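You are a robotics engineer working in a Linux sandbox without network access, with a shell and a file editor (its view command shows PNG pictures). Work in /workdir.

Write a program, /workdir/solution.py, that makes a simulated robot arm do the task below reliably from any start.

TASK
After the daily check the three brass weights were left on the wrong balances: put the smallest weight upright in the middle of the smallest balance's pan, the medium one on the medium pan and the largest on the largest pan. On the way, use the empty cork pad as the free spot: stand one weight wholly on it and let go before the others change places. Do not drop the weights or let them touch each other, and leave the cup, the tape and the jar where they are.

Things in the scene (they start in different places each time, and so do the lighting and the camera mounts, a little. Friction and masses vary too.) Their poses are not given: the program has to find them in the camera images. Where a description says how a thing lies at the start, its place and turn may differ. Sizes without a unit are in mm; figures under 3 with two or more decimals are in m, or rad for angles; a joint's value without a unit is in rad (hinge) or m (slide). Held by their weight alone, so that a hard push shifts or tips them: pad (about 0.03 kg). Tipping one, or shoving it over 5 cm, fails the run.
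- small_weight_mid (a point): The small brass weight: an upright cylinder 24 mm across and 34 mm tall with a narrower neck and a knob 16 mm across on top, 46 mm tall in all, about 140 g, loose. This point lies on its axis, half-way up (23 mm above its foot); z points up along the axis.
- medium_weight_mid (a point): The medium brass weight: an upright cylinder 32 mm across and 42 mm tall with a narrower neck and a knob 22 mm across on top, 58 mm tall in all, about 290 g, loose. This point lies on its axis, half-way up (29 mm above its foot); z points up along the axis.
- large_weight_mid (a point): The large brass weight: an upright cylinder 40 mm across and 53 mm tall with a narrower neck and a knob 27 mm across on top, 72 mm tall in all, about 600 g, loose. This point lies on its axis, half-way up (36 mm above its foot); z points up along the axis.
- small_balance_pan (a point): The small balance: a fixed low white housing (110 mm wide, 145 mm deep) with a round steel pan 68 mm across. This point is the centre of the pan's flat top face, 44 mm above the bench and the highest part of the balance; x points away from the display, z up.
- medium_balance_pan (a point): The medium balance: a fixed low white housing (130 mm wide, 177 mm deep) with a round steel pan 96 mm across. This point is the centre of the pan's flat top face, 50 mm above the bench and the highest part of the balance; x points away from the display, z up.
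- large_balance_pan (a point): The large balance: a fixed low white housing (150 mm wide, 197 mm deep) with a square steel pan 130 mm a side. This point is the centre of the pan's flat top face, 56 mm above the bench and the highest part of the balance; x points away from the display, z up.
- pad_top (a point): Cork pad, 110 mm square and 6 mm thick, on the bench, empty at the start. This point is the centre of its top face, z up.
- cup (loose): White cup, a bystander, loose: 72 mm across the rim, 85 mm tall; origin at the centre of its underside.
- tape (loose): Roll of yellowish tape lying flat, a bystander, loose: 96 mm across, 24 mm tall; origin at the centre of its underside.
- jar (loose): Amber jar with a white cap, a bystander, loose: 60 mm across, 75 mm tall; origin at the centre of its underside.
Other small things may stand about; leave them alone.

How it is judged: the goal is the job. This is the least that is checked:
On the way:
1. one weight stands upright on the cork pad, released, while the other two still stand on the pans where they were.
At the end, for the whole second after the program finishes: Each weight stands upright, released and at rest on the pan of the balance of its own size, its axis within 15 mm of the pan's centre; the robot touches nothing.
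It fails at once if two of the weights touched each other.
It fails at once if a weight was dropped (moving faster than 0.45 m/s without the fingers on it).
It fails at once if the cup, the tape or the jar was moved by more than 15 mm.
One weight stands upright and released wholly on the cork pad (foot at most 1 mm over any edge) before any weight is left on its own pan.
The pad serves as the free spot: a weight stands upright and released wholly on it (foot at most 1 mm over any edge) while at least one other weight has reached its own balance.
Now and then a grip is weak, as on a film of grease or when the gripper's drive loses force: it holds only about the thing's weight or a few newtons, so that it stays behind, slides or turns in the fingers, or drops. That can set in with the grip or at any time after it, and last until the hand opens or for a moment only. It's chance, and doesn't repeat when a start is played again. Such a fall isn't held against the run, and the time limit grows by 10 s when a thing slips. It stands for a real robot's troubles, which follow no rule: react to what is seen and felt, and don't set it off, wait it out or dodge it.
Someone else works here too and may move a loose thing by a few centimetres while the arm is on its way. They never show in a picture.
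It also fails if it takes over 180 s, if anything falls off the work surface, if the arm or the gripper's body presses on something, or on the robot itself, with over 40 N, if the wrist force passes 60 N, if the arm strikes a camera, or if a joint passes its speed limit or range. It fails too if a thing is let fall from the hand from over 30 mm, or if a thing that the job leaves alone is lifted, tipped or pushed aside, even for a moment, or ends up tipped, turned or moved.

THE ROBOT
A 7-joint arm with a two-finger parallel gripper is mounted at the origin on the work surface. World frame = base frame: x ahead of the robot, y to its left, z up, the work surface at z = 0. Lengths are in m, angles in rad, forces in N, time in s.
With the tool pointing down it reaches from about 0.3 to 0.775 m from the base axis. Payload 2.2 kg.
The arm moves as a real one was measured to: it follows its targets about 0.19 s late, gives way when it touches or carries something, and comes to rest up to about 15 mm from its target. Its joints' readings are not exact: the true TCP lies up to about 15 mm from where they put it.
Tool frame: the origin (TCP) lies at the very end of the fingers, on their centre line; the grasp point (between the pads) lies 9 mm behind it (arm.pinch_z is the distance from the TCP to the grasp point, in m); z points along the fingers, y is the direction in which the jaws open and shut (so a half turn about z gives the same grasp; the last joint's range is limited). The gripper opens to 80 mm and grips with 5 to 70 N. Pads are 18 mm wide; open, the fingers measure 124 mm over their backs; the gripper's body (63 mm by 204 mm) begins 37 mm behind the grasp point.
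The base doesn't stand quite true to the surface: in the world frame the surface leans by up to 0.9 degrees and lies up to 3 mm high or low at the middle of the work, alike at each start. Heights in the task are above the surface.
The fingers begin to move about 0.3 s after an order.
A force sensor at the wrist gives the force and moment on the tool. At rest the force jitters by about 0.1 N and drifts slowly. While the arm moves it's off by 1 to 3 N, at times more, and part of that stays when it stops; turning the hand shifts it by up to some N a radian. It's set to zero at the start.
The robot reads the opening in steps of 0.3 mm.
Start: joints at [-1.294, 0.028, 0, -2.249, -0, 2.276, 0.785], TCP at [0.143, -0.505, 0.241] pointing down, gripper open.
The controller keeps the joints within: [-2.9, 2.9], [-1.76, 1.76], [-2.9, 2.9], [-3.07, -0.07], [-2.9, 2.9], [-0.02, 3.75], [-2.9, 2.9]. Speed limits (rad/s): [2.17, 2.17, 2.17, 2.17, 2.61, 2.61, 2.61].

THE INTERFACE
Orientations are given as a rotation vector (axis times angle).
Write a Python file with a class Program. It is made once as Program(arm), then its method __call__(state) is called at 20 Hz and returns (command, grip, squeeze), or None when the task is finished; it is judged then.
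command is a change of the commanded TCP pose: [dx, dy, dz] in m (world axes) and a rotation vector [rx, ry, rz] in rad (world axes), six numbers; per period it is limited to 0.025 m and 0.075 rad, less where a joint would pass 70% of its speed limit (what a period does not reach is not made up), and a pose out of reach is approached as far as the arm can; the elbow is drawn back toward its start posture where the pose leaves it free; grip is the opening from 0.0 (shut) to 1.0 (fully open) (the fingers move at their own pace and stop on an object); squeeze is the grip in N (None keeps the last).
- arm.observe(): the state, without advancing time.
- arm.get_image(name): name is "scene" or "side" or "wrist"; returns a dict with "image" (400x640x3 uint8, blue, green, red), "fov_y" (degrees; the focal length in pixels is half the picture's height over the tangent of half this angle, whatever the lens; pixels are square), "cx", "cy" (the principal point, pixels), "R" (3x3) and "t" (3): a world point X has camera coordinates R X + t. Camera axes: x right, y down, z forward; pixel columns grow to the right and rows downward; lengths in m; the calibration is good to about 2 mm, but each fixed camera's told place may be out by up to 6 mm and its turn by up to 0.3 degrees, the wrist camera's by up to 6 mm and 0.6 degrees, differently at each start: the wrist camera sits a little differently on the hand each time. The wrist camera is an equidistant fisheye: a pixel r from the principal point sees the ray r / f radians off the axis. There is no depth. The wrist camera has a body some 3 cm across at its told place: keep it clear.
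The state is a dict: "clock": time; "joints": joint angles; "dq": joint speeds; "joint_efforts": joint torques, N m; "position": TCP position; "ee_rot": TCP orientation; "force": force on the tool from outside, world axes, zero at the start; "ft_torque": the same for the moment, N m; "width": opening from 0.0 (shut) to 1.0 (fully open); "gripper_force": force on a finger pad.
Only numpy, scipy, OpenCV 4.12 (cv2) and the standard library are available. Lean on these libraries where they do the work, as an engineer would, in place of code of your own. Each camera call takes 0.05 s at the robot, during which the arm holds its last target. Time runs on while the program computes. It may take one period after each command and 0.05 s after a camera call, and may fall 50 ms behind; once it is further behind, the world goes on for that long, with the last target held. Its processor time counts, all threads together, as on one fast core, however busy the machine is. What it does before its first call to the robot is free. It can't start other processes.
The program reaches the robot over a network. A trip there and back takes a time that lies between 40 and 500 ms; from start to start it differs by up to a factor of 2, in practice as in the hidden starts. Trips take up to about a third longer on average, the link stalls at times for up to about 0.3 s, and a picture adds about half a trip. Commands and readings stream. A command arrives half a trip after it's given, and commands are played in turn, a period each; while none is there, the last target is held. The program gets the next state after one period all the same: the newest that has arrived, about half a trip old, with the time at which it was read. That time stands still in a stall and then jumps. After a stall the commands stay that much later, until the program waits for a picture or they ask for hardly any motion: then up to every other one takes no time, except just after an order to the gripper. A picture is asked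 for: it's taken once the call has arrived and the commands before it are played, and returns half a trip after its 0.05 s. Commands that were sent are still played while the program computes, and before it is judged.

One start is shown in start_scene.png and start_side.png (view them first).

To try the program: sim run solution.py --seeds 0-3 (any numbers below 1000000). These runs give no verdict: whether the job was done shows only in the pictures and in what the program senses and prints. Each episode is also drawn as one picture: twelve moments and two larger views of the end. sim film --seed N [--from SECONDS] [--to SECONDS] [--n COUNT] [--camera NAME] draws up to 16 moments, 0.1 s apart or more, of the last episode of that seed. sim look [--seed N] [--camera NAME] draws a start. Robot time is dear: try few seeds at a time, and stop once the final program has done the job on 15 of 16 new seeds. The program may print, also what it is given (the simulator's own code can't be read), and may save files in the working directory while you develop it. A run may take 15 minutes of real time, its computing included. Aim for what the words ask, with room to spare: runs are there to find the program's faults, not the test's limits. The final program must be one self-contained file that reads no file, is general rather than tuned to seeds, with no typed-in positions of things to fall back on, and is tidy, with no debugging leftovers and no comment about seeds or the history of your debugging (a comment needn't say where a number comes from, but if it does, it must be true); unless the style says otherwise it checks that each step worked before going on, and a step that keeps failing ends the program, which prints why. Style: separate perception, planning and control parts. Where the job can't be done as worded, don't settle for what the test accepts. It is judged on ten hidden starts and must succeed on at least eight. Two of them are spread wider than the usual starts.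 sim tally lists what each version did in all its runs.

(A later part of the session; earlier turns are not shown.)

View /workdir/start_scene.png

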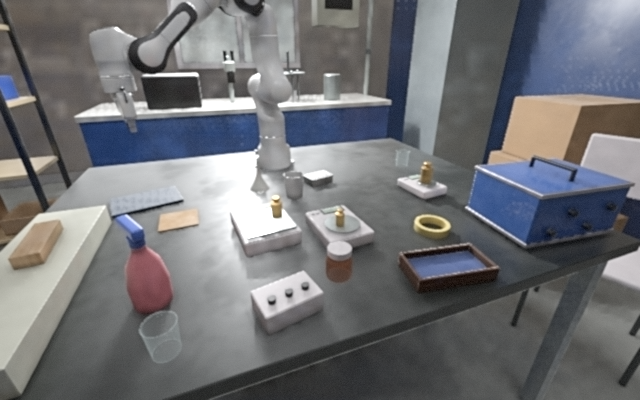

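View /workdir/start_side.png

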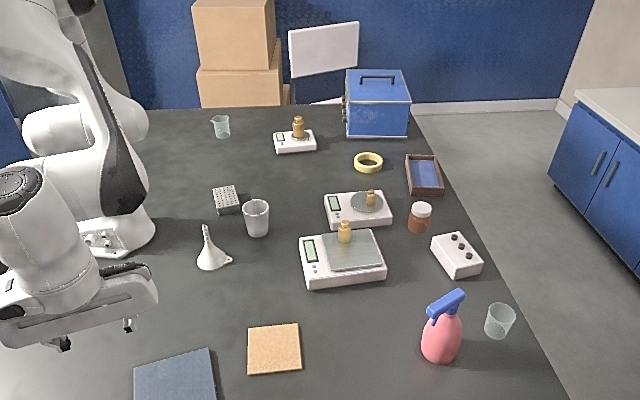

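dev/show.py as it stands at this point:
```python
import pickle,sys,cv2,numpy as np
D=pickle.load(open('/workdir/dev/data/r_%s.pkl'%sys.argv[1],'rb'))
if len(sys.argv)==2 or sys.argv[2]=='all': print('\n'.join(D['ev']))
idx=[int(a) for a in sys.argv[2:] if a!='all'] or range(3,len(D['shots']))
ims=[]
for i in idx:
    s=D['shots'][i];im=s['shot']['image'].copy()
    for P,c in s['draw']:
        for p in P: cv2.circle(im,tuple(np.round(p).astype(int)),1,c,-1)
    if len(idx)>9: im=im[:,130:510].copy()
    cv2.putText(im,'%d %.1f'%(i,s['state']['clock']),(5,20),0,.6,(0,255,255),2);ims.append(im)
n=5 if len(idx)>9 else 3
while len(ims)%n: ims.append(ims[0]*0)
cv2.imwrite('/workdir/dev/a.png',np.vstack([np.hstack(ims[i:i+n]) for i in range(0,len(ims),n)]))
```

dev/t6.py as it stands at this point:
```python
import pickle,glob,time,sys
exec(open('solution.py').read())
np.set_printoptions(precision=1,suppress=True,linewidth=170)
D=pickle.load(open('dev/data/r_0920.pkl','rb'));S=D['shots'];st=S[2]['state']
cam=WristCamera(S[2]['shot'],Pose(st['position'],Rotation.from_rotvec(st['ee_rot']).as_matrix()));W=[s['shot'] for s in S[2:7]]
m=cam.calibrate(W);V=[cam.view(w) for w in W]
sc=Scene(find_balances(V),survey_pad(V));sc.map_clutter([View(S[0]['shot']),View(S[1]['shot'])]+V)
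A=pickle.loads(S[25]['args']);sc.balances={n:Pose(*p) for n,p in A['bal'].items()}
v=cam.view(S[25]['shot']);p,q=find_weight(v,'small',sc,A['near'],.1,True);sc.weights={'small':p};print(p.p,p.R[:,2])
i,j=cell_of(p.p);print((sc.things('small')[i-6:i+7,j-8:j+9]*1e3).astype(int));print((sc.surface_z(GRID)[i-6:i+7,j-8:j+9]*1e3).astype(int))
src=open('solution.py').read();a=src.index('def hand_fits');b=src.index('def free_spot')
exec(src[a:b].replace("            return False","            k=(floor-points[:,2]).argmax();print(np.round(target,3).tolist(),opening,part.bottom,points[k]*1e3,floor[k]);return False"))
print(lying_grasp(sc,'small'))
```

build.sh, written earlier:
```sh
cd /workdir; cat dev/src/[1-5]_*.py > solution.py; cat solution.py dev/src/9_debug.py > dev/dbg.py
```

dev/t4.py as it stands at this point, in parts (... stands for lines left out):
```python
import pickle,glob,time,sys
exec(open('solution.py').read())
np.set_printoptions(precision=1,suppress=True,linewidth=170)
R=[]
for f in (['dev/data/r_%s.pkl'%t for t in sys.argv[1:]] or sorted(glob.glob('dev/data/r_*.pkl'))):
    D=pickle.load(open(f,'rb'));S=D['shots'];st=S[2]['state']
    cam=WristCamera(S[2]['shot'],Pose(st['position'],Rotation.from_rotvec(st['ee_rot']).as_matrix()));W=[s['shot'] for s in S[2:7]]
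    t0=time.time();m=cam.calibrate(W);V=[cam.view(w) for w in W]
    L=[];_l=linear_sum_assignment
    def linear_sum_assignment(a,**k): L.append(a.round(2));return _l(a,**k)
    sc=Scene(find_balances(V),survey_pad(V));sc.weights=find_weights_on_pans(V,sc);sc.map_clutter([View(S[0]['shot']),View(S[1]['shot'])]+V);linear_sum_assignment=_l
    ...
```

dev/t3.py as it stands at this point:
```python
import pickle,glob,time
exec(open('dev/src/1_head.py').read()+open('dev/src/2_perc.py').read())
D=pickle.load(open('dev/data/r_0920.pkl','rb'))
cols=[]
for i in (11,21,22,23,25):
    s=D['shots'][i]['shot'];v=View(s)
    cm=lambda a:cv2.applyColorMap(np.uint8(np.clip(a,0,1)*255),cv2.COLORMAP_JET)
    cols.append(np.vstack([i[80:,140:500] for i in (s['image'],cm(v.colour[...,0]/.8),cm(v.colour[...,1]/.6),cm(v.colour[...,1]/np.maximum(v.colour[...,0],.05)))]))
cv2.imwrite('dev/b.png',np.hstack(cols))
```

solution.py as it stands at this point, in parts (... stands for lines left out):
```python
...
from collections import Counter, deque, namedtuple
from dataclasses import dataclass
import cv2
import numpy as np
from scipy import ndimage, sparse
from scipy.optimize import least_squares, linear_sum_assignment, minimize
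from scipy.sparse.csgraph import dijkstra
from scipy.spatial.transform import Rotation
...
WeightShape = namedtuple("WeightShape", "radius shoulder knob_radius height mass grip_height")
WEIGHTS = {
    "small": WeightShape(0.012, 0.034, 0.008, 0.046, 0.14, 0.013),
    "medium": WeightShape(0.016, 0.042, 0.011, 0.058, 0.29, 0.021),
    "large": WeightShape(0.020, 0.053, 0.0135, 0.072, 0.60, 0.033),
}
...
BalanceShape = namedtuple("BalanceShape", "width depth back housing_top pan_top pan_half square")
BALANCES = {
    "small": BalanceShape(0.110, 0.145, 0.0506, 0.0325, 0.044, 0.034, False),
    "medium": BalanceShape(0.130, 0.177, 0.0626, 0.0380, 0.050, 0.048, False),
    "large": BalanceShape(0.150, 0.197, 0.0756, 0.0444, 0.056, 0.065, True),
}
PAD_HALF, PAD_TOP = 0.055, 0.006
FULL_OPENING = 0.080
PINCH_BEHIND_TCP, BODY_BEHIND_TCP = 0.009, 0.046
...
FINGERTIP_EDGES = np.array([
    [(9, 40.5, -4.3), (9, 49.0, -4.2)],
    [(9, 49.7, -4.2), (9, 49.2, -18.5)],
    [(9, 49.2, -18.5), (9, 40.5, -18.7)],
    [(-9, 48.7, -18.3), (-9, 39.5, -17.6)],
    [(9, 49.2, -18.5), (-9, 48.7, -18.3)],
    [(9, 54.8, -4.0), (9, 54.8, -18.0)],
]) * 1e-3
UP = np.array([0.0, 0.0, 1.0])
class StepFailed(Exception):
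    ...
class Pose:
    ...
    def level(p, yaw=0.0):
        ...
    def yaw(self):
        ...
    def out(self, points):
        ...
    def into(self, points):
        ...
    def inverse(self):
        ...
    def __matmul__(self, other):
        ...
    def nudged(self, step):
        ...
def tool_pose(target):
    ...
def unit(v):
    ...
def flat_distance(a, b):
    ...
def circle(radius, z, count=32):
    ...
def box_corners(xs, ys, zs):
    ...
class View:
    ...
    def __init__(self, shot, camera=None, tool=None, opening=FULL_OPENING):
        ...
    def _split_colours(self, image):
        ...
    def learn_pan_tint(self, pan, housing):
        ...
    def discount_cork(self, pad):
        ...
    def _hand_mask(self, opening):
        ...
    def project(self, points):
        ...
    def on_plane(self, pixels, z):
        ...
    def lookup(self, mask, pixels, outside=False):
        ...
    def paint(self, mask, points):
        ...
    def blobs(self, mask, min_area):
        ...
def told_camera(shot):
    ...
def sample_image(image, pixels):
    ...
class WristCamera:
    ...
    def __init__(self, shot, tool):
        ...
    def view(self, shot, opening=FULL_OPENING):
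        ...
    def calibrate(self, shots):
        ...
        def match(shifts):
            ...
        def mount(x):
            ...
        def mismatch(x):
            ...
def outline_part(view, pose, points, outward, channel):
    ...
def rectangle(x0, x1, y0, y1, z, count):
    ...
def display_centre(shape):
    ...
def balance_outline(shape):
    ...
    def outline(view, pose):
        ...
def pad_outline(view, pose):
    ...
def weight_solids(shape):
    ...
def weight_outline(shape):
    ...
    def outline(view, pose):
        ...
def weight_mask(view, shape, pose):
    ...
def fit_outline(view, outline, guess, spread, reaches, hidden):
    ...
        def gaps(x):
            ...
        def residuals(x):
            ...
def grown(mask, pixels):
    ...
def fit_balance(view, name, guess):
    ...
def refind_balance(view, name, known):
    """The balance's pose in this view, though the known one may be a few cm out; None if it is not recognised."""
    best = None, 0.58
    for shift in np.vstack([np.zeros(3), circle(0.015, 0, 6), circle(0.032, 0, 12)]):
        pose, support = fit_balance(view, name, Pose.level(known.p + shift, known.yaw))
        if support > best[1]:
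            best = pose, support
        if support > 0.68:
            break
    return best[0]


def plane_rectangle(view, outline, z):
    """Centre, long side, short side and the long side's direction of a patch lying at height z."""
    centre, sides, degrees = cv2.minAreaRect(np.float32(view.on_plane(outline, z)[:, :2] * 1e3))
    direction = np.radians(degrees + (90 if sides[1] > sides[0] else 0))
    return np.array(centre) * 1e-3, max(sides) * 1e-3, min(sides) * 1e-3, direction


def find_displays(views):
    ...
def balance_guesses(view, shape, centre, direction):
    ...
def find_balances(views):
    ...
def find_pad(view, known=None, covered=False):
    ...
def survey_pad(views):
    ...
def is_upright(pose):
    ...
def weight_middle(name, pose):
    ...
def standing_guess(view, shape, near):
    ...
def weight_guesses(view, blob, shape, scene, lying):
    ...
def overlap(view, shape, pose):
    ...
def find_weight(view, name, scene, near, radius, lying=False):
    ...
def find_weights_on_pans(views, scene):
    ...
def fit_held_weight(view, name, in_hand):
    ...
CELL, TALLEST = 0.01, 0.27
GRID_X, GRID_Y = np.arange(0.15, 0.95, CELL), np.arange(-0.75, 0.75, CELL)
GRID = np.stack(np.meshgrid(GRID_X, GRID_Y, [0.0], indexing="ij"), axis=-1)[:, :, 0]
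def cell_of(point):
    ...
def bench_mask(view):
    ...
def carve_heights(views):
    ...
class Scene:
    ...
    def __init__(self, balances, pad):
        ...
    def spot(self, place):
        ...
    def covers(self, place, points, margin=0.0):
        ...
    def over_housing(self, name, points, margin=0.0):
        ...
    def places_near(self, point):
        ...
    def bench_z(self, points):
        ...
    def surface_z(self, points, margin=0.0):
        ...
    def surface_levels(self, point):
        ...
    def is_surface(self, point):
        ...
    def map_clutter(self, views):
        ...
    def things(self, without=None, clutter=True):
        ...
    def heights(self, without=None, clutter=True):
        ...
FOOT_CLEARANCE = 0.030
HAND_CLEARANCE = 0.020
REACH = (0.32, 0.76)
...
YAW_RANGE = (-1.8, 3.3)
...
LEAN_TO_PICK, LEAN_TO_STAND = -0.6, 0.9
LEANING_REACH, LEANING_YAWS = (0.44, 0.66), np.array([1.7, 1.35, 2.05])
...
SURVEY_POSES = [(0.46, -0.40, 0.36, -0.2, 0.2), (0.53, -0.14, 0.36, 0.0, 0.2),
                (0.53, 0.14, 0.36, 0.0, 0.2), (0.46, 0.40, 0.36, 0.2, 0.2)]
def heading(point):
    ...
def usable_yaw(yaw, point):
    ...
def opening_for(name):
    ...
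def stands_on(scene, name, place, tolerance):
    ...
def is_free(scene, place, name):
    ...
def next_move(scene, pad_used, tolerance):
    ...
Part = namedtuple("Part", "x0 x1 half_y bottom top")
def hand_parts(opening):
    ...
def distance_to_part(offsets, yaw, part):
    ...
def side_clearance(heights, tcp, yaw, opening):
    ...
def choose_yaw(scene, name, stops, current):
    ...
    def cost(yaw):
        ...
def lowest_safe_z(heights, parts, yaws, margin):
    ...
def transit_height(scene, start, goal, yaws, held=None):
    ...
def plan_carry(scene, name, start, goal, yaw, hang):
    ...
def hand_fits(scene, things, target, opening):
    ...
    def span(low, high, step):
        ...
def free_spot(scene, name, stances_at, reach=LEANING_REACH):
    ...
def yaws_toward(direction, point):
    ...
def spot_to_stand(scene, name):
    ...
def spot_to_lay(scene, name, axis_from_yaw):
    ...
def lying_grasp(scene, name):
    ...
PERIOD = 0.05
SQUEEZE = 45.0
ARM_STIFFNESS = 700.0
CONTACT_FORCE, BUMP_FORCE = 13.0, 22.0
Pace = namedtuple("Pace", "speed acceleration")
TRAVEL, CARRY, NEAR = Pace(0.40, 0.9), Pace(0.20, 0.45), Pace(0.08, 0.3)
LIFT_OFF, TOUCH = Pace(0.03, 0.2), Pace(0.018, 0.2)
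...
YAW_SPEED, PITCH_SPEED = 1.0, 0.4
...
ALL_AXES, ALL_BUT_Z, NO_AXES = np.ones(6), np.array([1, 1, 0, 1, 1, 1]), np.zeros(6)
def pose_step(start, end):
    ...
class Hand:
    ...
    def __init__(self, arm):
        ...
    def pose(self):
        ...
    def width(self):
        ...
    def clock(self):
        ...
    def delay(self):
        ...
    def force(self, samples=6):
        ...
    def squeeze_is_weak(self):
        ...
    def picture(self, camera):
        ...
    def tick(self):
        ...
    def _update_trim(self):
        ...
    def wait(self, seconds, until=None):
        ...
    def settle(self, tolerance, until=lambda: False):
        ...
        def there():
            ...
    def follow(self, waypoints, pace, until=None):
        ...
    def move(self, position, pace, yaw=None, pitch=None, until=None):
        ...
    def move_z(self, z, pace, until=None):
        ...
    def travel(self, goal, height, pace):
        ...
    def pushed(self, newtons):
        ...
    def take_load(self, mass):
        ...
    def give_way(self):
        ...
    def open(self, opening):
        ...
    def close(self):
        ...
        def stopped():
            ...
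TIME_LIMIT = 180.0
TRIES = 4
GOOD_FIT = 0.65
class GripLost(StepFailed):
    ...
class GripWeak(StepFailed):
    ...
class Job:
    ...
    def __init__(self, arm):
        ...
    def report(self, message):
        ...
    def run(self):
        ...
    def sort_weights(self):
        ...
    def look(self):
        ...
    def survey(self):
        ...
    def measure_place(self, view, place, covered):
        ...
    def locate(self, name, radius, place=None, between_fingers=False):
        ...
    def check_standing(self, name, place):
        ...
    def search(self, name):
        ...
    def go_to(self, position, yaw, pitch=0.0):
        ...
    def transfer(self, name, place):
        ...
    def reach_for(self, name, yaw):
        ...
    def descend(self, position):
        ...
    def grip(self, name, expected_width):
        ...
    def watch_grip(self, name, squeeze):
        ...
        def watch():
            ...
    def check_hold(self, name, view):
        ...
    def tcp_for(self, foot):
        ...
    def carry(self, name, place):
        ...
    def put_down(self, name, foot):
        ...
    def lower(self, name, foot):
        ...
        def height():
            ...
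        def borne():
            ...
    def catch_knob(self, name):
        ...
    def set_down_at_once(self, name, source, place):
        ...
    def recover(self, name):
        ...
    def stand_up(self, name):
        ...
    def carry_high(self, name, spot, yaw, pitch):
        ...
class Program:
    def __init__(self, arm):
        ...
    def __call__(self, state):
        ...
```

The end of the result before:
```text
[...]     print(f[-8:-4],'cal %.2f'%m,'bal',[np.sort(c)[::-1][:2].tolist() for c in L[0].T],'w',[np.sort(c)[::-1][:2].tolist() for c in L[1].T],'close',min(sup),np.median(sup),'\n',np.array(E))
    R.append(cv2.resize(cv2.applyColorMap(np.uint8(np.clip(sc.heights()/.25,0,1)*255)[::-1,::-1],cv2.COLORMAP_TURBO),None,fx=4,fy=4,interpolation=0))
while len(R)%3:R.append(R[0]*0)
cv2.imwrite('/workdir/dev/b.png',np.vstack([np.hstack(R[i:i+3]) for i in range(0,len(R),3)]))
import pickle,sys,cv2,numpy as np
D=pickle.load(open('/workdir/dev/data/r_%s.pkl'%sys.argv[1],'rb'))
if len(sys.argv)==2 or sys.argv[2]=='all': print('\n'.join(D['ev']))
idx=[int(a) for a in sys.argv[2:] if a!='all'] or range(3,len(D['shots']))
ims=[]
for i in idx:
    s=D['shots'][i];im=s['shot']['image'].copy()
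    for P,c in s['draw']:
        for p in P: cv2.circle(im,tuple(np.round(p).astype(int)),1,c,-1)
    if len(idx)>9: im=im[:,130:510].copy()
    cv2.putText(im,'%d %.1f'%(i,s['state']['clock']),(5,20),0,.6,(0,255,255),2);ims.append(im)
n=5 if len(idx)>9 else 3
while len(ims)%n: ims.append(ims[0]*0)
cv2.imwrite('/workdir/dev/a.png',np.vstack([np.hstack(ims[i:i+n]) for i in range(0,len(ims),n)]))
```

```bash
cd /workdir; python3 dev/show.py 2410 all 17 31 32 | tail -50; cat dev/src/9_debug.py
```

View /workdir/dev/a.png

```text
 47.66 transit 0.116
 48.58    bal small [ 549.9 -150.5    2.5] 0.88
 48.58 #17 weight small [ 552.5 -151.4   46.1] 0.94 True tool [-3.7  0.5 81.7]
 48.58 *** the small weight stands 2.4 mm from the centre of its pan
 48.58 yaw 2.74 [np.float64(0.024), np.float64(0.094)]
 48.58 transit 0.249
 54.83    bal large [ 613.  -329.8   -0. ] 0.86
 54.83 #18 weight medium [ 620.8 -354.9   55.6] 0.96 True tool [ 0.5  4.3 90. ]
 57.58 #19 weight medium [ 622.4 -352.5   55.8] 0.95 True tool [ 0.2  2.6 21.6]
 58.63 carry z 0.107 49
 60.40 #20 held [ 0.7  0.  20.9] [ 0.6 -0.7 21.5] [ -0.3  -0.  -57. ]
 64.25    bal medium [658.1 128.6   5.1] 0.87
 64.25 #21 held [ 0.7  0.  20.9] [ 0.5 -0.8 21.5] [ -0.2  -0.1 -57. ]
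 68.51 transit 0.138
 69.24    bal medium [658.3 126.7   5.2] 0.92
 69.24 #22 weight medium [659.  126.5  54.6] 0.9 True tool [ 2.5 -4.8 94.6]
 69.24 *** the medium weight stands 0.9 mm from the centre of its pan
 69.24 yaw 2.63 [np.float64(0.1), np.float64(0.044)]
 69.24 transit 0.138
 72.46    pad [389.4 321.4   7.4] 1.0
 72.46 #23 weight large [390.1 317.7  12.9] 0.8 True tool [ 0.4  1.7 97.9]
 74.33 #24 weight large [388.8 319.1  12.5] 0.91 True tool [ 2.2 -0.4 33. ]
 75.41 carry z 0.119 66
 75.46 *** large weight: the squeeze has become weak
 78.56 *** large weight: it has to be gripped anew
 78.60 transit 0.109
 80.11    pad [391.9 318.    9.5] 1.0
 80.11 #25 weight large [393.4 316.5  15.4] 0.83 True tool [ -3.8  -3.3 195.3]
 80.11 yaw 2.63 [np.float64(0.1), np.float64(0.044)]
 80.11 transit 0.112
 81.97    pad [389.4 321.1   7.5] 1.0
 81.97 #26 weight large [390.6 318.6  13. ] 0.82 True tool [  1.9   3.  100.8]
 83.95 #27 weight large [389.6 320.4  12.4] 0.91 True tool [ 1.7  0.5 35.5]
 85.08 carry z 0.122 66
 87.40 #28 held [ 1.5 -0.  35.7] [-0.3  0.3 39.7] [  0.2  -0.8 -57. ]
 92.28    bal large [ 612.3 -328.     3.1] 0.91
 92.28 #29 held [ 1.5 -0.  35.7] [ 0.3  0.  39.1] [  0.2  -0.6 -57. ]
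 96.88 transit 0.156
 97.71    bal large [ 611.4 -329.9    2.9] 0.94
 97.71 #30 weight large [ 614.4 -332.5   58.4] 0.94 True tool [ -0.5  -3.8 110.3]
 97.71 *** the large weight stands 4.2 mm from the centre of its pan
 97.71 transit 0.155
 99.77    bal small [ 549.5 -151.6    2.4] 0.89
 99.77 #31 weight small [ 556.6 -153.1   46.2] 0.92 True tool [-15.8   1.8  83.2]
 99.77 *** the small weight stands 7.2 mm from the centre of its pan
 99.77 transit 0.138
101.72    bal medium [658.2 126.9   5.3] 0.9
101.72 #32 weight medium [659.3 126.5  54.7] 0.9 True tool [-9.6  3.3 95.7]
101.72 *** the medium weight stands 1.4 mm from the centre of its pan
101.72 *** done: each weight stands in the middle of its own pan

# ---------------- development hooks ----------------
import pickle, os, time, traceback
np.set_printoptions(precision=1, suppress=True, linewidth=170)
_D = dict(log=[], shots=[], ev=[])
_J = [None]
def _ev(*a):
    _D['ev'].append('%6.2f ' % _J[0].hand.clock + ' '.join(str(x) for x in a))
_pic = Hand.picture
def _picture(self, c):
    s = _pic(self, c); _D['shots'].append(dict(cam=c, shot=s, state=self.state, draw=[])); return s
Hand.picture = _picture
def _wrap(name, post):
    f = globals()[name]
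    def g(*a, **k):
        r = f(*a, **k); post(r, *a, **k); return r
    globals()[name] = g
def _draw(view, outline, pose, col):
    if pose is not None and _J[0].scene is not None and _J[0].scene.weights:
        _D['shots'][-1]['draw'].append((np.vstack([view.project(pose.out(p)) for p, _, _ in outline(view, pose) if len(p)]), col))
def _on(): return _J[0].scene is not None and _J[0].scene.weights
def _fw(r, view, name, *a, **k):
    if _on():
        _draw(view, weight_outline(WEIGHTS[name]), r[0], (0, 0, 255))
        _D['shots'][-1]['args'] = pickle.dumps(dict(name=name, near=a[1], radius=a[2], lying=k.get('lying'), bal={n: (p.p, p.R) for n, p in a[0].balances.items()}, pad=(a[0].pad.p, a[0].pad.R)))
        _ev('#%d weight' % (len(_D['shots']) - 1), name, r[0] and r[0].p * 1e3, round(r[1], 2), r[0] and is_upright(r[0]), 'tool', r[0] and view.tool.into(r[0].p) * 1e3)
def _fb(r, view, name, g):
    if _on(): _draw(view, balance_outline(BALANCES[name]), r[0], (255, 0, 0)); _ev('   bal', name, r[0].p * 1e3, round(r[1], 2))
def _fp(r, view, *a):
    if _on(): _draw(view, pad_outline, r[0], (255, 0, 0)); _ev('   pad', r[0] and r[0].p * 1e3, round(r[1], 2))
def _fh(r, view, name, ih):
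    _draw(view, weight_outline(WEIGHTS[name]), r and view.tool @ r, (0, 255, 0)); _ev('#%d held' % (len(_D['shots']) - 1), ih.p * 1e3, r and r.p * 1e3, r and r.R[:, 2] * 57)
_wrap('find_weight', _fw); _wrap('fit_balance', _fb); _wrap('find_pad', _fp); _wrap('fit_held_weight', _fh)
_wrap('choose_yaw', lambda r, sc, n, stops, c: _ev('yaw', round(r, 2), [round(side_clearance(sc.heights(n), s, r, opening_for(n)), 3) for s in stops]))
_wrap('plan_carry', lambda r, sc, name, *a: (_ev('carry z', round(r[0, 2], 3), len(r)), _D.setdefault('paths', []).append((r, sc.heights(name)))))
_wrap('transit_height', lambda r, *a: _ev('transit', round(r, 3)))
_rep = Job.report
Job.report = lambda s, m: (_ev('***', m), _rep(s, m))
_P = Program
class Program(_P):
    def __call__(self, state):
        _J[0] = j = self.job
        try:
            c = _P.__call__(self, state)
        except Exception:
            print(traceback.format_exc()); c = None
        _D['log'].append((state, j.hand.target.copy(), j.hand.trim.copy(), j.hand.opening))
        if c is None or len(_D['log']) % 400 == 0:
            _D['mount'] = (j.camera.mount.p, j.camera.mount.R, j.camera.told_mount.p, j.camera.told_mount.R)
            tag = '%04d' % (abs(_D['shots'][0]['shot']['t'][0] * 1e6) % 10000)
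            pickle.dump(_D, open('/workdir/dev/data/r_%s.pkl' % tag, 'wb'))
            if c is None: print('tag', tag, 'delay %.2f' % j.hand.delay, 'mount', (j.camera.mount.p - j.camera.told_mount.p) * 1e3)
        return c
```

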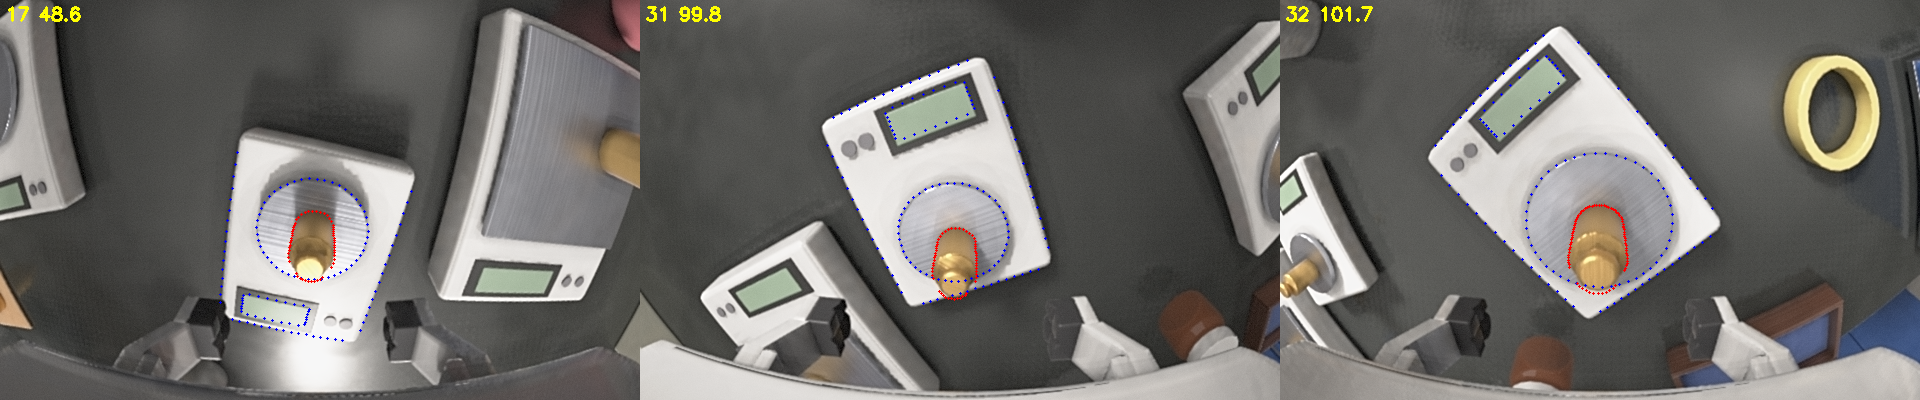

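```bash
cd /workdir; cat > dev/t5.py <<'E'
import pickle,glob,time,sys
exec(open('solution.py').read())
np.set_printoptions(precision=2,suppress=True,linewidth=170)
rng=np.random.default_rng(0);out=[]
for f in sorted(glob.glob('dev/data/r_*.pkl')):
    D=pickle.load(open(f,'rb'));S=D['shots'];st=S[2]['state']
    cam=WristCamera(S[2]['shot'],Pose(st['position'],Rotation.from_rotvec(st['ee_rot']).as_matrix()));W=[s['shot'] for s in S[2:7]]
    cam.calibrate(W)
    for i,s in enumerate(S):
        if i>6 and 'args' in s:
            A=pickle.loads(s['args']);v=cam.view(s['shot'],s['state']['width']*.08)
            for n,p in A['bal'].items():
                if A['lying'] and flat_distance(p[0],A['near'])<.06:
                    r0=refind_balance(v,n,Pose(*p))
                    if r0 is None: continue
                    r0,s0=fit_balance(v,n,r0)
                    for k in range(14):
                        sh=unit(rng.normal(size=3)*[1,1,.1])*rng.uniform(.003,.05)
                        t=time.process_time();r,su=fit_balance(v,n,Pose.level(r0.p+sh,r0.yaw));t=time.process_time()-t
                        out.append((int(f[-8:-4]),i,s0,su,np.linalg.norm((r.out(.05*UP)-r0.out(.05*UP)))*1e3,np.linalg.norm(sh)*1e3,t,r.p[2]-r0.p[2],np.arccos(r.R[2,2])))
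o=np.array(out);np.save('dev/o5.npy',o)
w=o[o[:,4]>4];print(len(o),len(w),'t',o[:,6].mean())
print(w[np.argsort(-w[:,3])[:25]])
g=o[o[:,4]<=4];print(np.percentile(g[:,3],[0,1,5,10,25,50]))
E
python3 dev/t5.py
```

```text
1652 1070 t 0.04179356303450358
[[2410.      7.      0.89    0.83    4.46   26.75    0.1    -0.      0.  ]
 [ 393.     17.      0.87    0.71   10.2    29.74    0.08   -0.01    0.01]
 [ 393.     32.      0.99    0.7    21.42   34.45    0.04   -0.01    0.01]
 [9167.      7.      0.75    0.68    5.09   33.47    0.04   -0.      0.01]
 [2729.     39.      1.      0.67    4.98   29.04    0.05   -0.      0.  ]
 [3886.     20.      0.94    0.65   40.12   45.52    0.03   -0.      0.  ]
 [9167.     20.      0.9     0.64   24.95   21.9     0.03   -0.      0.01]
 [ 920.     39.      0.93    0.64   21.61   22.94    0.08   -0.02    0.  ]
 [8090.     20.      0.94    0.64   18.15   25.13    0.05   -0.      0.01]
 [3886.     20.      0.94    0.64   16.38   21.87    0.03    0.      0.  ]
 [4378.     23.      0.95    0.63   13.43   46.61    0.05   -0.01    0.01]
 [3886.     30.      0.86    0.63   24.76   28.97    0.03   -0.      0.01]
 [2863.     21.      0.93    0.62   15.72   18.62    0.05   -0.01    0.01]
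 [3886.     21.      0.96    0.62   17.07   39.3     0.05   -0.      0.  ]
 [ 393.     33.      0.91    0.62    4.81   24.83    0.04   -0.      0.  ]
 [3886.     30.      0.86    0.61   24.7    21.98    0.04   -0.      0.01]
 [ 920.      8.      0.87    0.61    5.99    8.9     0.04   -0.      0.01]
 [4700.      7.      0.86    0.6     4.43   20.86    0.03   -0.      0.  ]
 [4700.      7.      0.86    0.6     4.26   18.37    0.03   -0.      0.  ]
 [4700.     20.      0.81    0.59   19.39   26.28    0.04   -0.01    0.  ]
 [9167.      8.      0.75    0.59   15.52   23.12    0.04   -0.      0.  ]
 [ 920.     39.      0.93    0.57   10.87   19.55    0.07   -0.      0.  ]
 [2410.     30.      0.94    0.56   22.79   23.22    0.03    0.      0.  ]
 [2410.     30.      0.94    0.56   22.77   24.07    0.03    0.      0.  ]
 [2729.     39.      1.      0.56    7.42   20.06    0.05    0.01    0.  ]]
[0.44 0.55 0.64 0.7  0.82 0.88]
/workdir/dev/t5.py:20: RuntimeWarning: invalid value encountered in arccos
  out.append((int(f[-8:-4]),i,s0,su,np.linalg.norm((r.out(.05*UP)-r0.out(.05*UP)))*1e3,np.linalg.norm(sh)*1e3,t,r.p[2]-r0.p[2],np.arccos(r.R[2,2])))
```

```bash
cd /workdir; python3 - <<'E'
p='dev/src/2_perc.py';s=open(p).read()
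old=s[s.index("    best = None, 0.58\n"):s.index("def plane_rectangle")]
new='''    best = None, 0.58
    for shift in np.vstack([np.zeros(3), circle(0.015, 0, 6), circle(0.032, 0, 12)]):
        guess = Pose.level(known.p + shift, known.yaw)
        pose, support = fit_balance(view, name, guess)
        if support > 0.5 and flat_distance(pose.p, guess.p) > 0.008:
            pose, support = fit_balance(view, name, Pose.level(pose.p, pose.yaw))
        if support > best[1]:
            best = pose, support
        # A fit that has slid along the housing's sides can still have 70 % of its outline on edges.
        if support > 0.78:
            break
    return best[0]


'''
open(p,'w').write(s.replace(old,new))
E
sh dev/build.sh; python3 dev/t4.py; python3 -m pyflakes solution.py 2>&1 | head; for n in $(grep -oE "^\s*def [a-z_]+" solution.py | awk '{print $2}' | sort -u) $(grep -oE "\b[A-Z][A-Z_]{2,}\b" solution.py | sort -u); do c=$(grep -ow "$n" solution.py | wc -l); [ $c -lt 2 ] && echo unused $n; done
```

```text
t 4.8420021533966064
0393 cal 0.83 bal [[0.95, 0.37], [0.91, 0.41], [0.8, 0.4]] w [[0.91, 0.79], [0.9, 0.51], [0.91, 0.73]] close 0.85 0.93 
 [0.2 0.  0.  0.3 0.  0.  0.5 0.1 0.1 0.1 0.1 0.1 0. ]
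t 3.9317915439605713
0920 cal 0.81 bal [[0.69, 0.46], [0.95, 0.43], [0.98, 0.51], [0.17, 0.16], [0.02, 0.02], [0.0, 0.0]] w [[0.95, 0.73], [0.84, 0.48], [0.87, 0.71]] close 0.85 0.92 
 [0.  0.1 0.1 0.  0.  0.1 0.1 0.1 0.  0.1 0. ]
t 4.271573781967163
2410 cal 0.83 bal [[0.92, 0.41], [0.92, 0.42], [0.86, 0.44], [0.0, 0.0], [0.0, 0.0], [0.0, 0.0], [0.0, 0.0], [0.0, 0.0]] w [[0.95, 0.71], [0.9, 0.48], [0.94, 0.68]] close 0.86 0.89 
 [0.  0.1 0.1 0.1 0.  0.  0.  0.  0. ]
t 3.5206596851348877
2729 cal 0.80 bal [[0.89, 0.45], [0.95, 0.42], [0.86, 0.57], [0.0, 0.0]] w [[0.9, 0.81], [0.86, 0.44], [0.92, 0.7]] close 0.67 0.9 
 [0.1 0.1 0.1 0.  0.1 0.1 0.1 0.5 0.1 0.1]
t 3.85715651512146
2863 cal 0.81 bal [[0.88, 0.44], [0.99, 0.45], [0.96, 0.34], [0.0, 0.0]] w [[0.93, 0.73], [0.85, 0.43], [0.91, 0.75]] close 0.86 0.92 
 [0.1 0.1 0.1 0.1 0.2 0.1 0.1 0.1 0.1 0.2 0.1]
t 4.387840747833252
3886 cal 0.83 bal [[0.99, 0.61], [0.98, 0.56], [0.98, 0.42], [0.0, 0.0], [0.0, 0.0], [0.12, 0.07]] w [[0.91, 0.76], [0.88, 0.46], [0.94, 0.72]] close 0.86 0.92 
 [0.1 0.1 0.1 0.1 0.4 0.1 0.  0.1 0.  0.2 0. ]
t 7.202376127243042
4378 cal 0.86 bal [[0.75, 0.38], [0.86, 0.45], [0.99, 0.56], [0.0, 0.0], [0.0, 0.0], [0.0, 0.0]] w [[0.93, 0.73], [0.84, 0.44], [0.92, 0.73]] close 0.81 0.89 
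 [0.  0.2 0.1 0.1 0.1 0.1 0.  0.  0.1 0.1 0.1]
t 4.437136173248291
4700 cal 0.78 bal [[0.65, 0.41], [0.99, 0.54], [0.98, 0.56], [0.0, 0.0], [0.0, 0.0], [0.0, 0.0]] w [[0.95, 0.71], [0.84, 0.52], [0.9, 0.74]] close 0.63 0.85 
 [0.3 0.5 0.1 0.  0.1 0.1 0.1 0.7 0.1 0.1 0.2]
t 4.130315542221069
8090 cal 0.84 bal [[0.98, 0.46], [0.83, 0.36], [0.95, 0.54], [0.0, 0.0], [0.12, 0.05], [0.0, 0.0], [0.0, 0.0], [0.0, 0.0], [0.0, 0.0], [0.21, 0.12]] w [[0.94, 0.73], [0.9, 0.51], [0.95, 0.71]] close 0.81 0.96 
 [0.1 0.4 0.  0.1 0.4 0.1 0.  0.1 0.  0.1]
t 4.541301012039185
9044 cal 0.83 bal [[0.79, 0.45], [0.8, 0.42], [0.86, 0.39], [0.0, 0.0], [0.0, 0.0], [0.0, 0.0]] w [[0.95, 0.73], [0.92, 0.55], [0.96, 0.68]] close 0 0.78 
 [ 0.3  0.1  0.1  0.  99.  99.   0.1  0.6  0.4  0.6  0.   0.3  0.1]
t 3.8236565589904785
9167 cal 0.86 bal [[0.84, 0.47], [0.85, 0.47], [0.74, 0.3], [0.07, 0.0], [0.07, 0.0]] w [[0.92, 0.71], [0.93, 0.49], [0.95, 0.68]] close 0.74 0.77 
 [0.2 0.5 0.1 0.1 0.2 0.  0.  0.  0.1 0.3]
unused __call__
unused __matmul__
unused BORDER_REPLICATE
unused CHAIN_APPROX_NONE
unused INTER_LINEAR
unused MORPH_CLOSE
unused MORPH_ELLIPSE
unused RETR_EXTERNAL
```

```bash
cd /workdir; python3 dev/show.py 9044 | grep -B3 -A1 -E "bal .* 0\.[0-6]" | head -120
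```

```text
 41.88 *** the large weight stands 3.4 mm from the centre of the pad
 41.88 yaw 0.05 [np.float64(0.072), np.float64(0.1)]
 41.88 transit 0.131
 46.35    bal medium [ 684.5 -115.9    2.6] 0.44
 46.35    bal medium [ 711.1 -111.7    1.6] 0.33
 46.35    bal medium [ 686.  -115.6    3.4] 0.44
 46.35    bal medium [ 683.8 -115.8    2.2] 0.43
 46.35    bal medium [ 683.3 -115.9    1.9] 0.44
 46.35    bal medium [ 682.7 -134.2   -0.9] 0.23
 46.35    bal medium [ 687.2 -134.2    2.5] 0.21
 46.35    bal medium [ 711.9 -111.5    2. ] 0.32
 46.35    bal medium [ 711.8 -111.5    2. ] 0.32
 46.35    bal medium [706.4 -83.1  -2. ] 0.12
 46.35    bal medium [681.7 -99.3   2.3] 0.32
 46.35    bal medium [679.  -98.5   0.2] 0.29
 46.35    bal medium [ 655.5 -103.9    2.1] 0.14
 46.35    bal medium [ 659.  -120.7    2. ] 0.31
 46.35    bal medium [ 657.2 -135.8    1.7] 0.0
 46.35    bal medium [ 669.  -147.5    1.7] 0.0
 46.35    bal medium [ 686.6 -149.5    0.5] 0.17
 46.35    bal medium [ 692.5 -147.3    4.8] 0.11
 46.35    bal medium [ 721.5 -129.9    1.1] 0.1
 46.35 #17 weight small [ 701.  -116.1   51.6] 0.93 True tool [-15.8  -2.   75.7]
 47.85    bal medium [ 686.7 -115.4    3.6] 0.49
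 47.85    bal medium [ 686.3 -115.6    3.3] 0.44
 47.85    bal medium [ 689.2 -114.6    4.9] 0.42
 47.85    bal medium [ 685.9 -115.5    3.1] 0.47
 47.85    bal medium [ 684.8 -115.6    2.5] 0.47
 47.85    bal medium [ 683.6 -133.1   -0.5] 0.22
 47.85    bal medium [ 687.8 -131.6    3. ] 0.21
 47.85    bal medium [ 720.2 -109.8    2. ] 0.28
 47.85    bal medium [ 713.2 -110.9    2.1] 0.35
 47.85    bal medium [716.5 -92.3   1.2] 0.21
 47.85    bal medium [682.6 -98.7   2.6] 0.32
 47.85    bal medium [679.2 -98.   -0.1] 0.3
 47.85    bal medium [ 655.  -105.5    0.4] 0.06
 47.85    bal medium [ 659.5 -120.3    2.1] 0.27
 47.85    bal medium [ 657.2 -135.8    1.7] 0.0
 47.85    bal medium [ 669.  -147.5    1.7] 0.0
 47.85    bal medium [ 688.3 -146.4    1.5] 0.15
 47.85    bal medium [ 693.3 -145.     5.1] 0.12
 47.85    bal medium [ 713.8 -130.3    1.4] 0.1
 47.85 #18 weight small [ 701.6 -115.9   51.7] 0.94 True tool [-0.3 -0.2 69.6]
--
 79.09    bal medium [ 689.7 -113.5    3.9] 0.72
 79.09 #26 held [-1.4  0.  20.8] [-2.4  0.2 22.5] [  0.2  -0.  -57. ]
 83.84 transit 0.137
 84.68    bal medium [ 689.2 -115.4    3.9] 0.62
 84.68    bal medium [ 689.  -115.4    3.8] 0.63
 84.68    bal medium [ 688.4 -115.5    3.2] 0.59
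 84.68    bal medium [ 687.8 -115.6    2.6] 0.59
 84.68    bal medium [ 688.1 -115.5    2.8] 0.61
 84.68    bal medium [ 687.9 -115.5    2.6] 0.61
 84.68    bal medium [ 689.2 -115.4    4. ] 0.64
 84.68    bal medium [ 721.9 -109.6    2. ] 0.3
 84.68    bal medium [ 714.5 -106.     0.8] 0.11
 84.68    bal medium [717.8 -90.1   1. ] 0.17
 84.68    bal medium [686.  -95.3   3.7] 0.22
 84.68    bal medium [683.3 -95.4   1.1] 0.25
 84.68    bal medium [662.  -97.5   3.9] 0.0
 84.68    bal medium [ 659.6 -120.3    1.9] 0.33
 84.68    bal medium [ 659.6 -120.3    1.9] 0.33
 84.68    bal medium [ 668.9 -125.9    3.8] 0.11
 84.68    bal medium [ 693.4 -144.8    4. ] 0.13
 84.68    bal medium [ 695.5 -146.     6.1] 0.15
 84.68    bal medium [ 713.2 -111.3    2.1] 0.3
 84.68 #27 weight medium [ 691.2 -116.3   53.6] 0.95 True tool [-4.2  4.5 95.7]
```

```bash
cd /workdir; cat > dev/t6.py <<'E'
import pickle,sys
exec(open('solution.py').read())
D=pickle.load(open('dev/data/r_9044.pkl','rb'));S=D['shots'];st=S[2]['state']
cam=WristCamera(S[2]['shot'],Pose(st['position'],Rotation.from_rotvec(st['ee_rot']).as_matrix()));cam.calibrate([s['shot'] for s in S[2:7]])
ims=[]
for i in (17,18,27):
    s=S[i];A=pickle.loads(s['args']);v=cam.view(s['shot'],s['state']['width']*.08)
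    p,su=fit_balance(v,'medium',Pose(*A['bal']['medium']));im=s['shot']['image'].copy()
    for P,_,c in balance_outline(BALANCES['medium'])(v,p):
        for q in v.project(p.out(P)): cv2.circle(im,tuple(np.round(q).astype(int)),1,(255,0,0),-1)
    ch=lambda c,k:cv2.cvtColor(np.uint8(np.clip((v.channels[c]-np.median(v.channels[c]))*k+128,0,255)),cv2.COLOR_GRAY2BGR)
    print(su);ims.append(np.hstack([im,ch('pan',25),ch('display',30)]))
cv2.imwrite('dev/a.png',np.vstack(ims))
E
python3 dev/t6.py
```

View /workdir/dev/a.png

```text
0.4642857142857143
0.4824561403508772
0.6699029126213593
```

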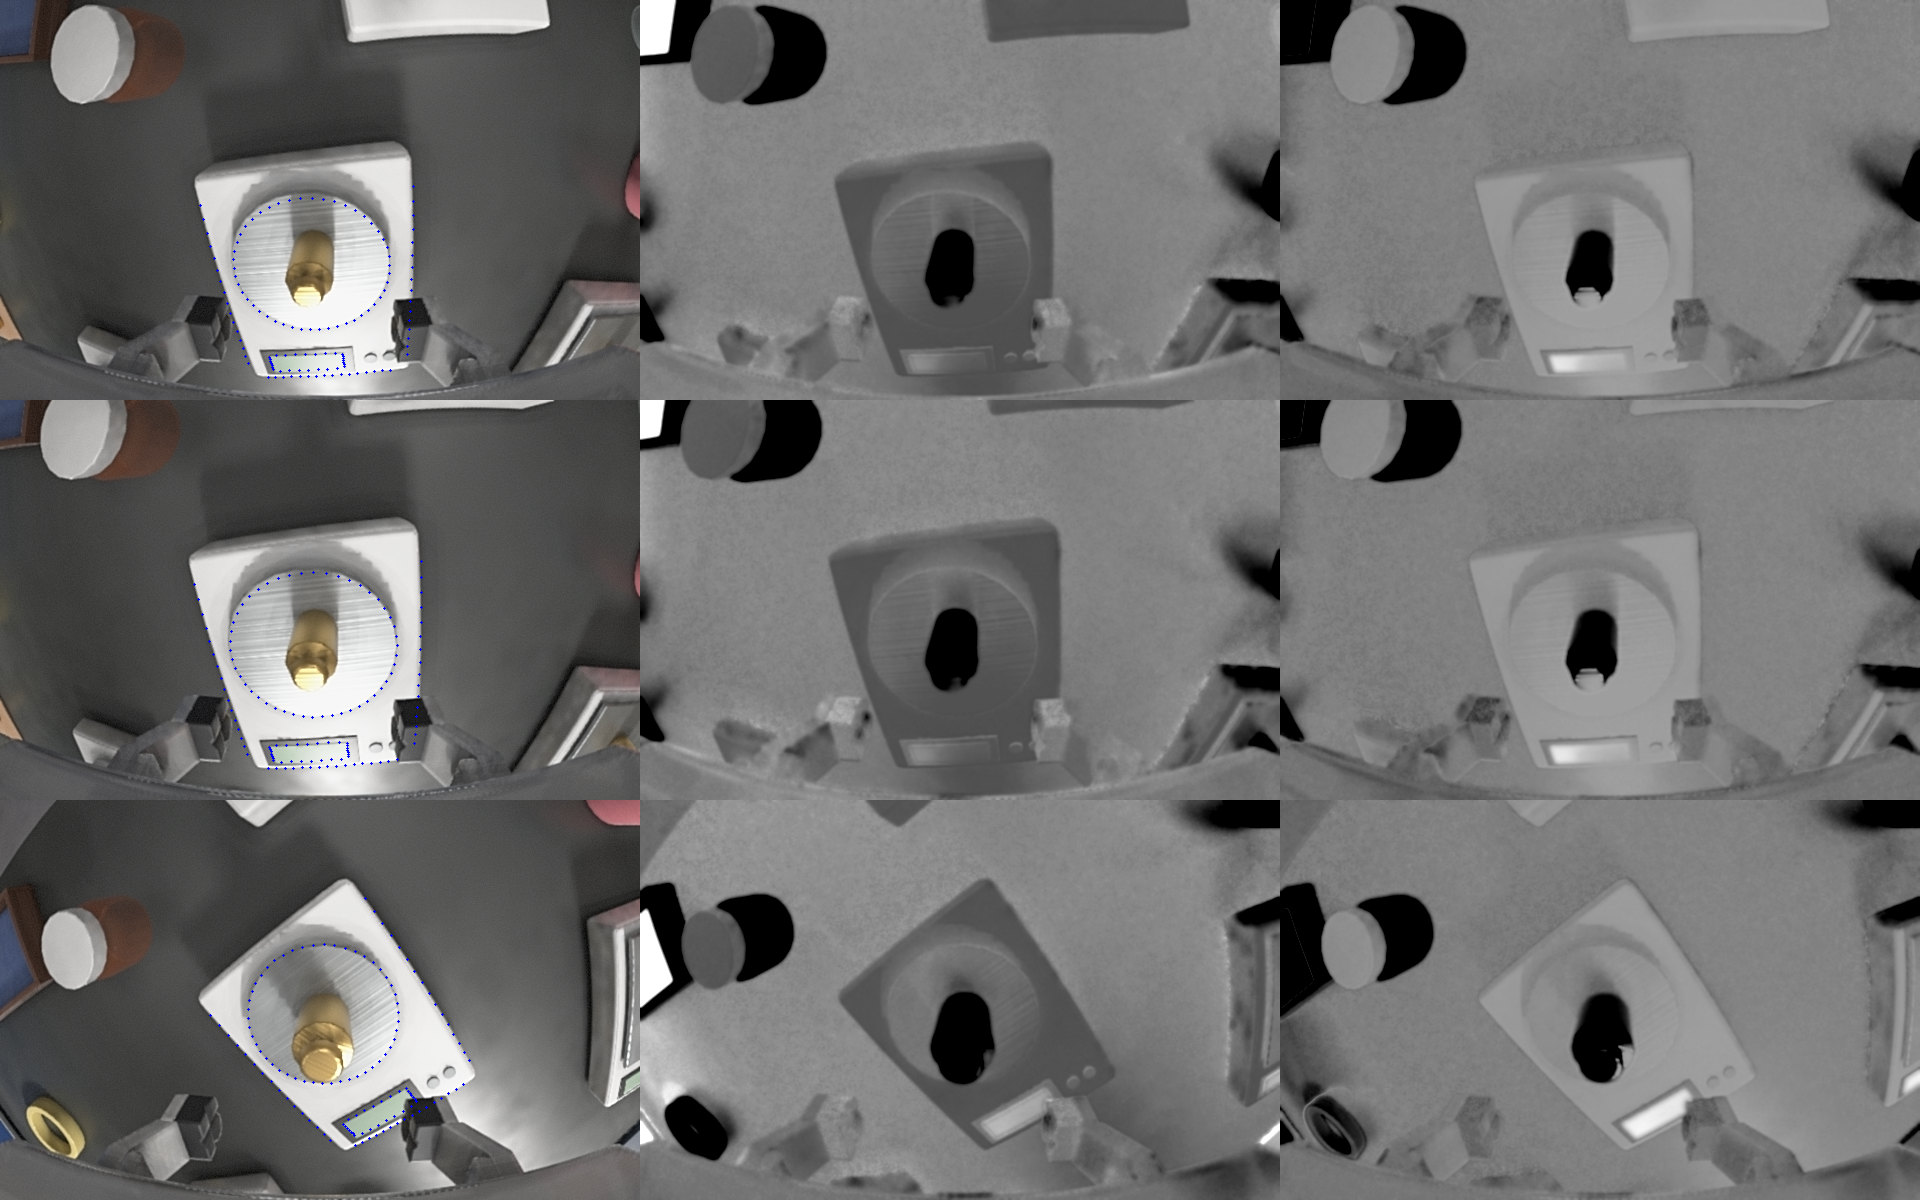

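```bash
cd /workdir; python3 - <<'E'
p='dev/src/2_perc.py';s=open(p).read()
old=s[s.index("    best = None, 0.58\n"):s.index("def plane_rectangle")]
new='''    fits = []
    for shift in np.vstack([np.zeros(3), circle(0.015, 0, 6), circle(0.032, 0, 12)]):
        guess = Pose.level(known.p + shift, known.yaw)
        pose, support = fit_balance(view, name, guess)
        if support > 0.5 and flat_distance(pose.p, guess.p) > 0.008:
            pose, support = fit_balance(view, name, Pose.level(pose.p, pose.yaw))
        # A fit that has slid along the housing's sides can still have 70 % of its outline on edges.
        if support > 0.78:
            return pose
        fits.append((pose, support))
    pose, support = max(fits, key=lambda fit: fit[1])
    # Glare can wipe out the pan's edge, so less is asked of a fit that agrees with what is known.
    return pose if support > (0.42 if flat_distance(pose.p, known.p) < 0.008 else 0.58) else None


'''
open(p,'w').write(s.replace(old,new))
E
sh dev/build.sh; python3 dev/t4.py 9044 2729 4700 9167; awk 'length>120' solution.py; sim run solution.py --seeds 100-103
```

```text
t 4.262991189956665
9044 cal 0.83 bal [[0.79, 0.45], [0.8, 0.42], [0.86, 0.39], [0.0, 0.0], [0.0, 0.0], [0.0, 0.0]] w [[0.95, 0.73], [0.92, 0.55], [0.96, 0.68]] close 0.45 0.78 
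 [ 0.2  0.   0.1  0.8 99.  99.   0.4  0.2  0.6  0.4  0.   0.2  0. ]
t 3.9084970951080322
2729 cal 0.80 bal [[0.89, 0.45], [0.95, 0.42], [0.86, 0.57], [0.0, 0.0]] w [[0.9, 0.81], [0.86, 0.44], [0.92, 0.7]] close 0.67 0.9 
 [0.1 0.2 0.1 0.1 0.1 0.1 0.  0.1 0.  0.2]
t 5.497360706329346
4700 cal 0.78 bal [[0.65, 0.41], [0.99, 0.54], [0.98, 0.56], [0.0, 0.0], [0.0, 0.0], [0.0, 0.0]] w [[0.95, 0.71], [0.84, 0.52], [0.9, 0.74]] close 0.63 0.85 
 [0.2 0.5 0.1 0.1 0.1 0.5 0.6 0.2 0.2 0.1 0.1]
t 3.702606678009033
9167 cal 0.86 bal [[0.84, 0.47], [0.85, 0.47], [0.74, 0.3], [0.07, 0.0], [0.07, 0.0]] w [[0.92, 0.71], [0.93, 0.49], [0.95, 0.68]] close 0.74 0.77 
 [0.2 0.1 0.  0.1 0.3 0.1 0.1 0.1 0.1 0.2]
seed 100: ran (95.38 s, 8.46 s of it while the program computed)
  peaks (forces smoothed over 0.04 s; joint_speed as a share of its limit): {'wrist_N': 6.96, 'joint_speed': 0.37}
  printed:
    [ 30.4 s] the large weight stands 1.0 mm from the centre of the pad
    [ 50.2 s] the small weight stands 1.8 mm from the centre of its pan
    [ 67.7 s] the medium weight stands 3.4 mm from the centre of its pan
    [ 89.1 s] the large weight stands 4.3 mm from the centre of its pan
    [ 91.5 s] the medium weight stands 3.9 mm from the centre of its pan
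    [ 93.9 s] the small weight stands 2.2 mm from the centre of its pan
    [ 93.9 s] done: each weight stands in the middle of its own pan
seed 101: ran (97.82 s, 10.07 s of it while the program computed)
  peaks (forces smoothed over 0.04 s; joint_speed as a share of its limit): {'wrist_N': 6.09, 'joint_speed': 0.33}
  printed:
    [ 35.6 s] the large weight stands 2.2 mm from the centre of the pad
    [ 51.7 s] the small weight stands 1.5 mm from the centre of its pan
    [ 70.6 s] the medium weight stands 3.9 mm from the centre of its pan
    [ 78.2 s] large weight: the squeeze is weak, gripping again
    [ 91.8 s] the large weight stands 4.6 mm from the centre of its pan
    [ 93.7 s] the medium weight stands 3.8 mm from the centre of its pan
    [ 96.1 s] the small weight stands 1.6 mm from the centre of its pan
    [ 96.1 s] done: each weight stands in the middle of its own pan
seed 102: ran (100.47 s, 5.76 s of it while the program computed)
  peaks (forces smoothed over 0.04 s; joint_speed as a share of its limit): {'wrist_N': 5.81, 'joint_speed': 0.37}; upsets: ['pad was moved 26 mm at 24.5 s']
  printed:
    [ 38.8 s] the large weight stands 4.4 mm from the centre of the pad
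    [ 55.0 s] the small weight stands 3.2 mm from the centre of its pan
    [ 73.5 s] the medium weight stands 4.5 mm from the centre of its pan
    [ 93.9 s] the large weight stands 2.4 mm from the centre of its pan
    [ 95.9 s] the small weight stands 3.6 mm from the centre of its pan
    [ 99.0 s] the medium weight stands 4.9 mm from the centre of its pan
    [ 99.0 s] done: each weight stands in the middle of its own pan
seed 103: ran (99.41 s, 7.52 s of it while the program computed)
  peaks (forces smoothed over 0.04 s; joint_speed as a share of its limit): {'wrist_N': 7.44, 'joint_speed': 0.43}; upsets: ['pad was moved 18 mm at 25.0 s']
  printed:
    [ 34.7 s] the large weight stands 3.0 mm from the centre of the pad
    [ 53.8 s] the small weight stands 1.5 mm from the centre of its pan
    [ 75.0 s] the medium weight stands 3.6 mm from the centre of its pan
    [ 93.5 s] the large weight stands 1.1 mm from the centre of its pan
    [ 95.7 s] the medium weight stands 3.5 mm from the centre of its pan
    [ 97.3 s] the small weight stands 1.6 mm from the centre of its pan
    [ 97.3 s] done: each weight stands in the middle of its own pan
seed 100 drawn, picture: /workdir/pics/film_26_100.png
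seed 101 drawn, picture: /workdir/pics/film_26_101.png
seed 102 drawn, picture: /workdir/pics/film_26_102.png
seed 103 drawn, picture: /workdir/pics/film_26_103.png
4 run
```

View /workdir/pics/film_26_102.png

```bash
cd /workdir; python3 -c "
import cv2;print(cv2.imread('pics/film_26_100.png').shape)"
```

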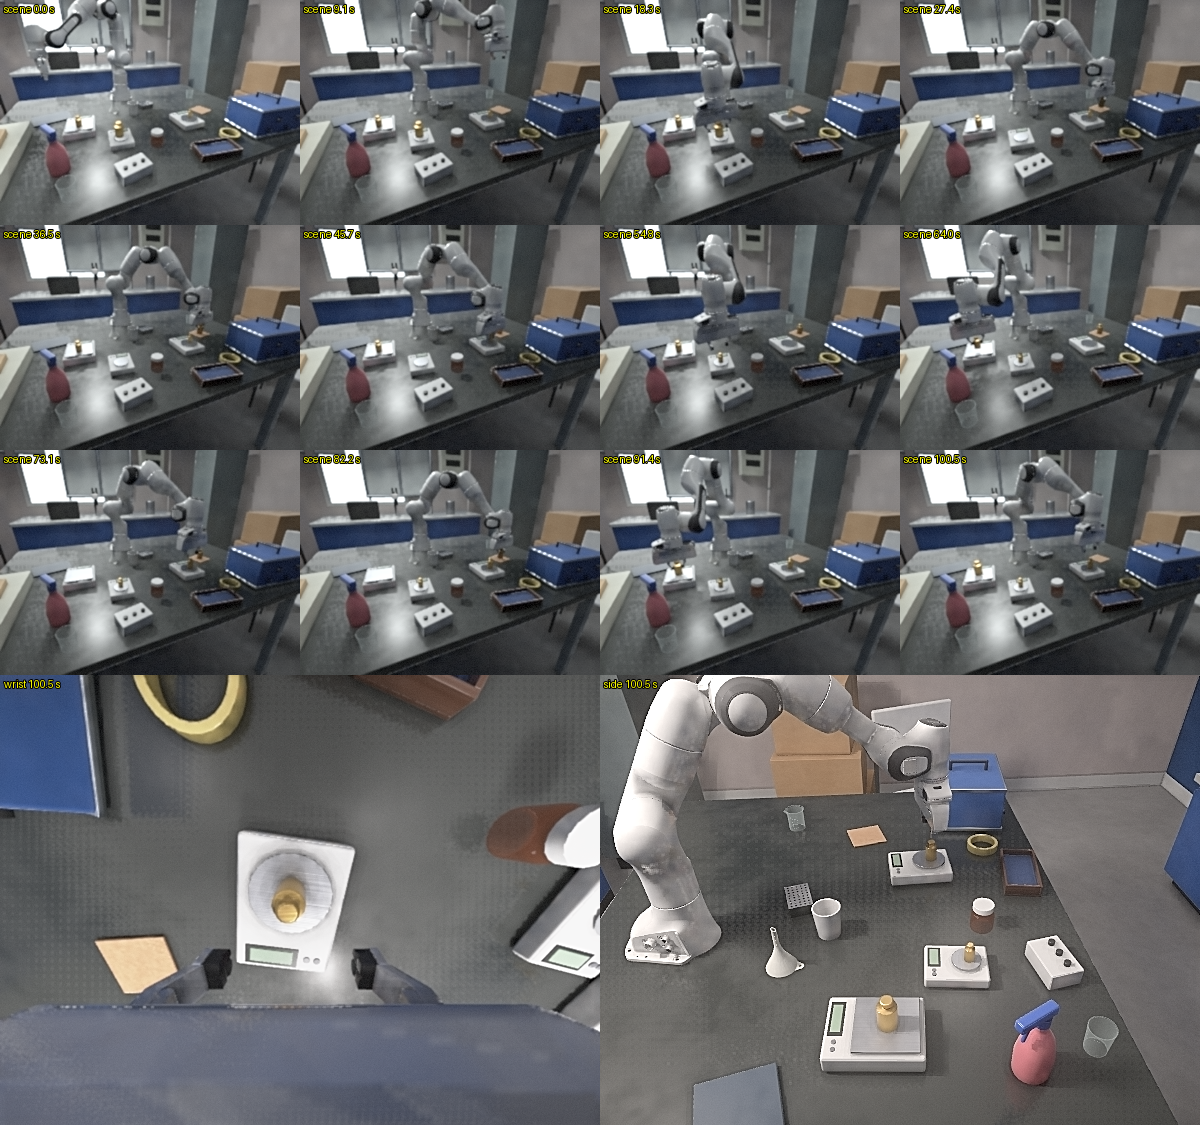

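```text
(1125, 1200, 3)
```

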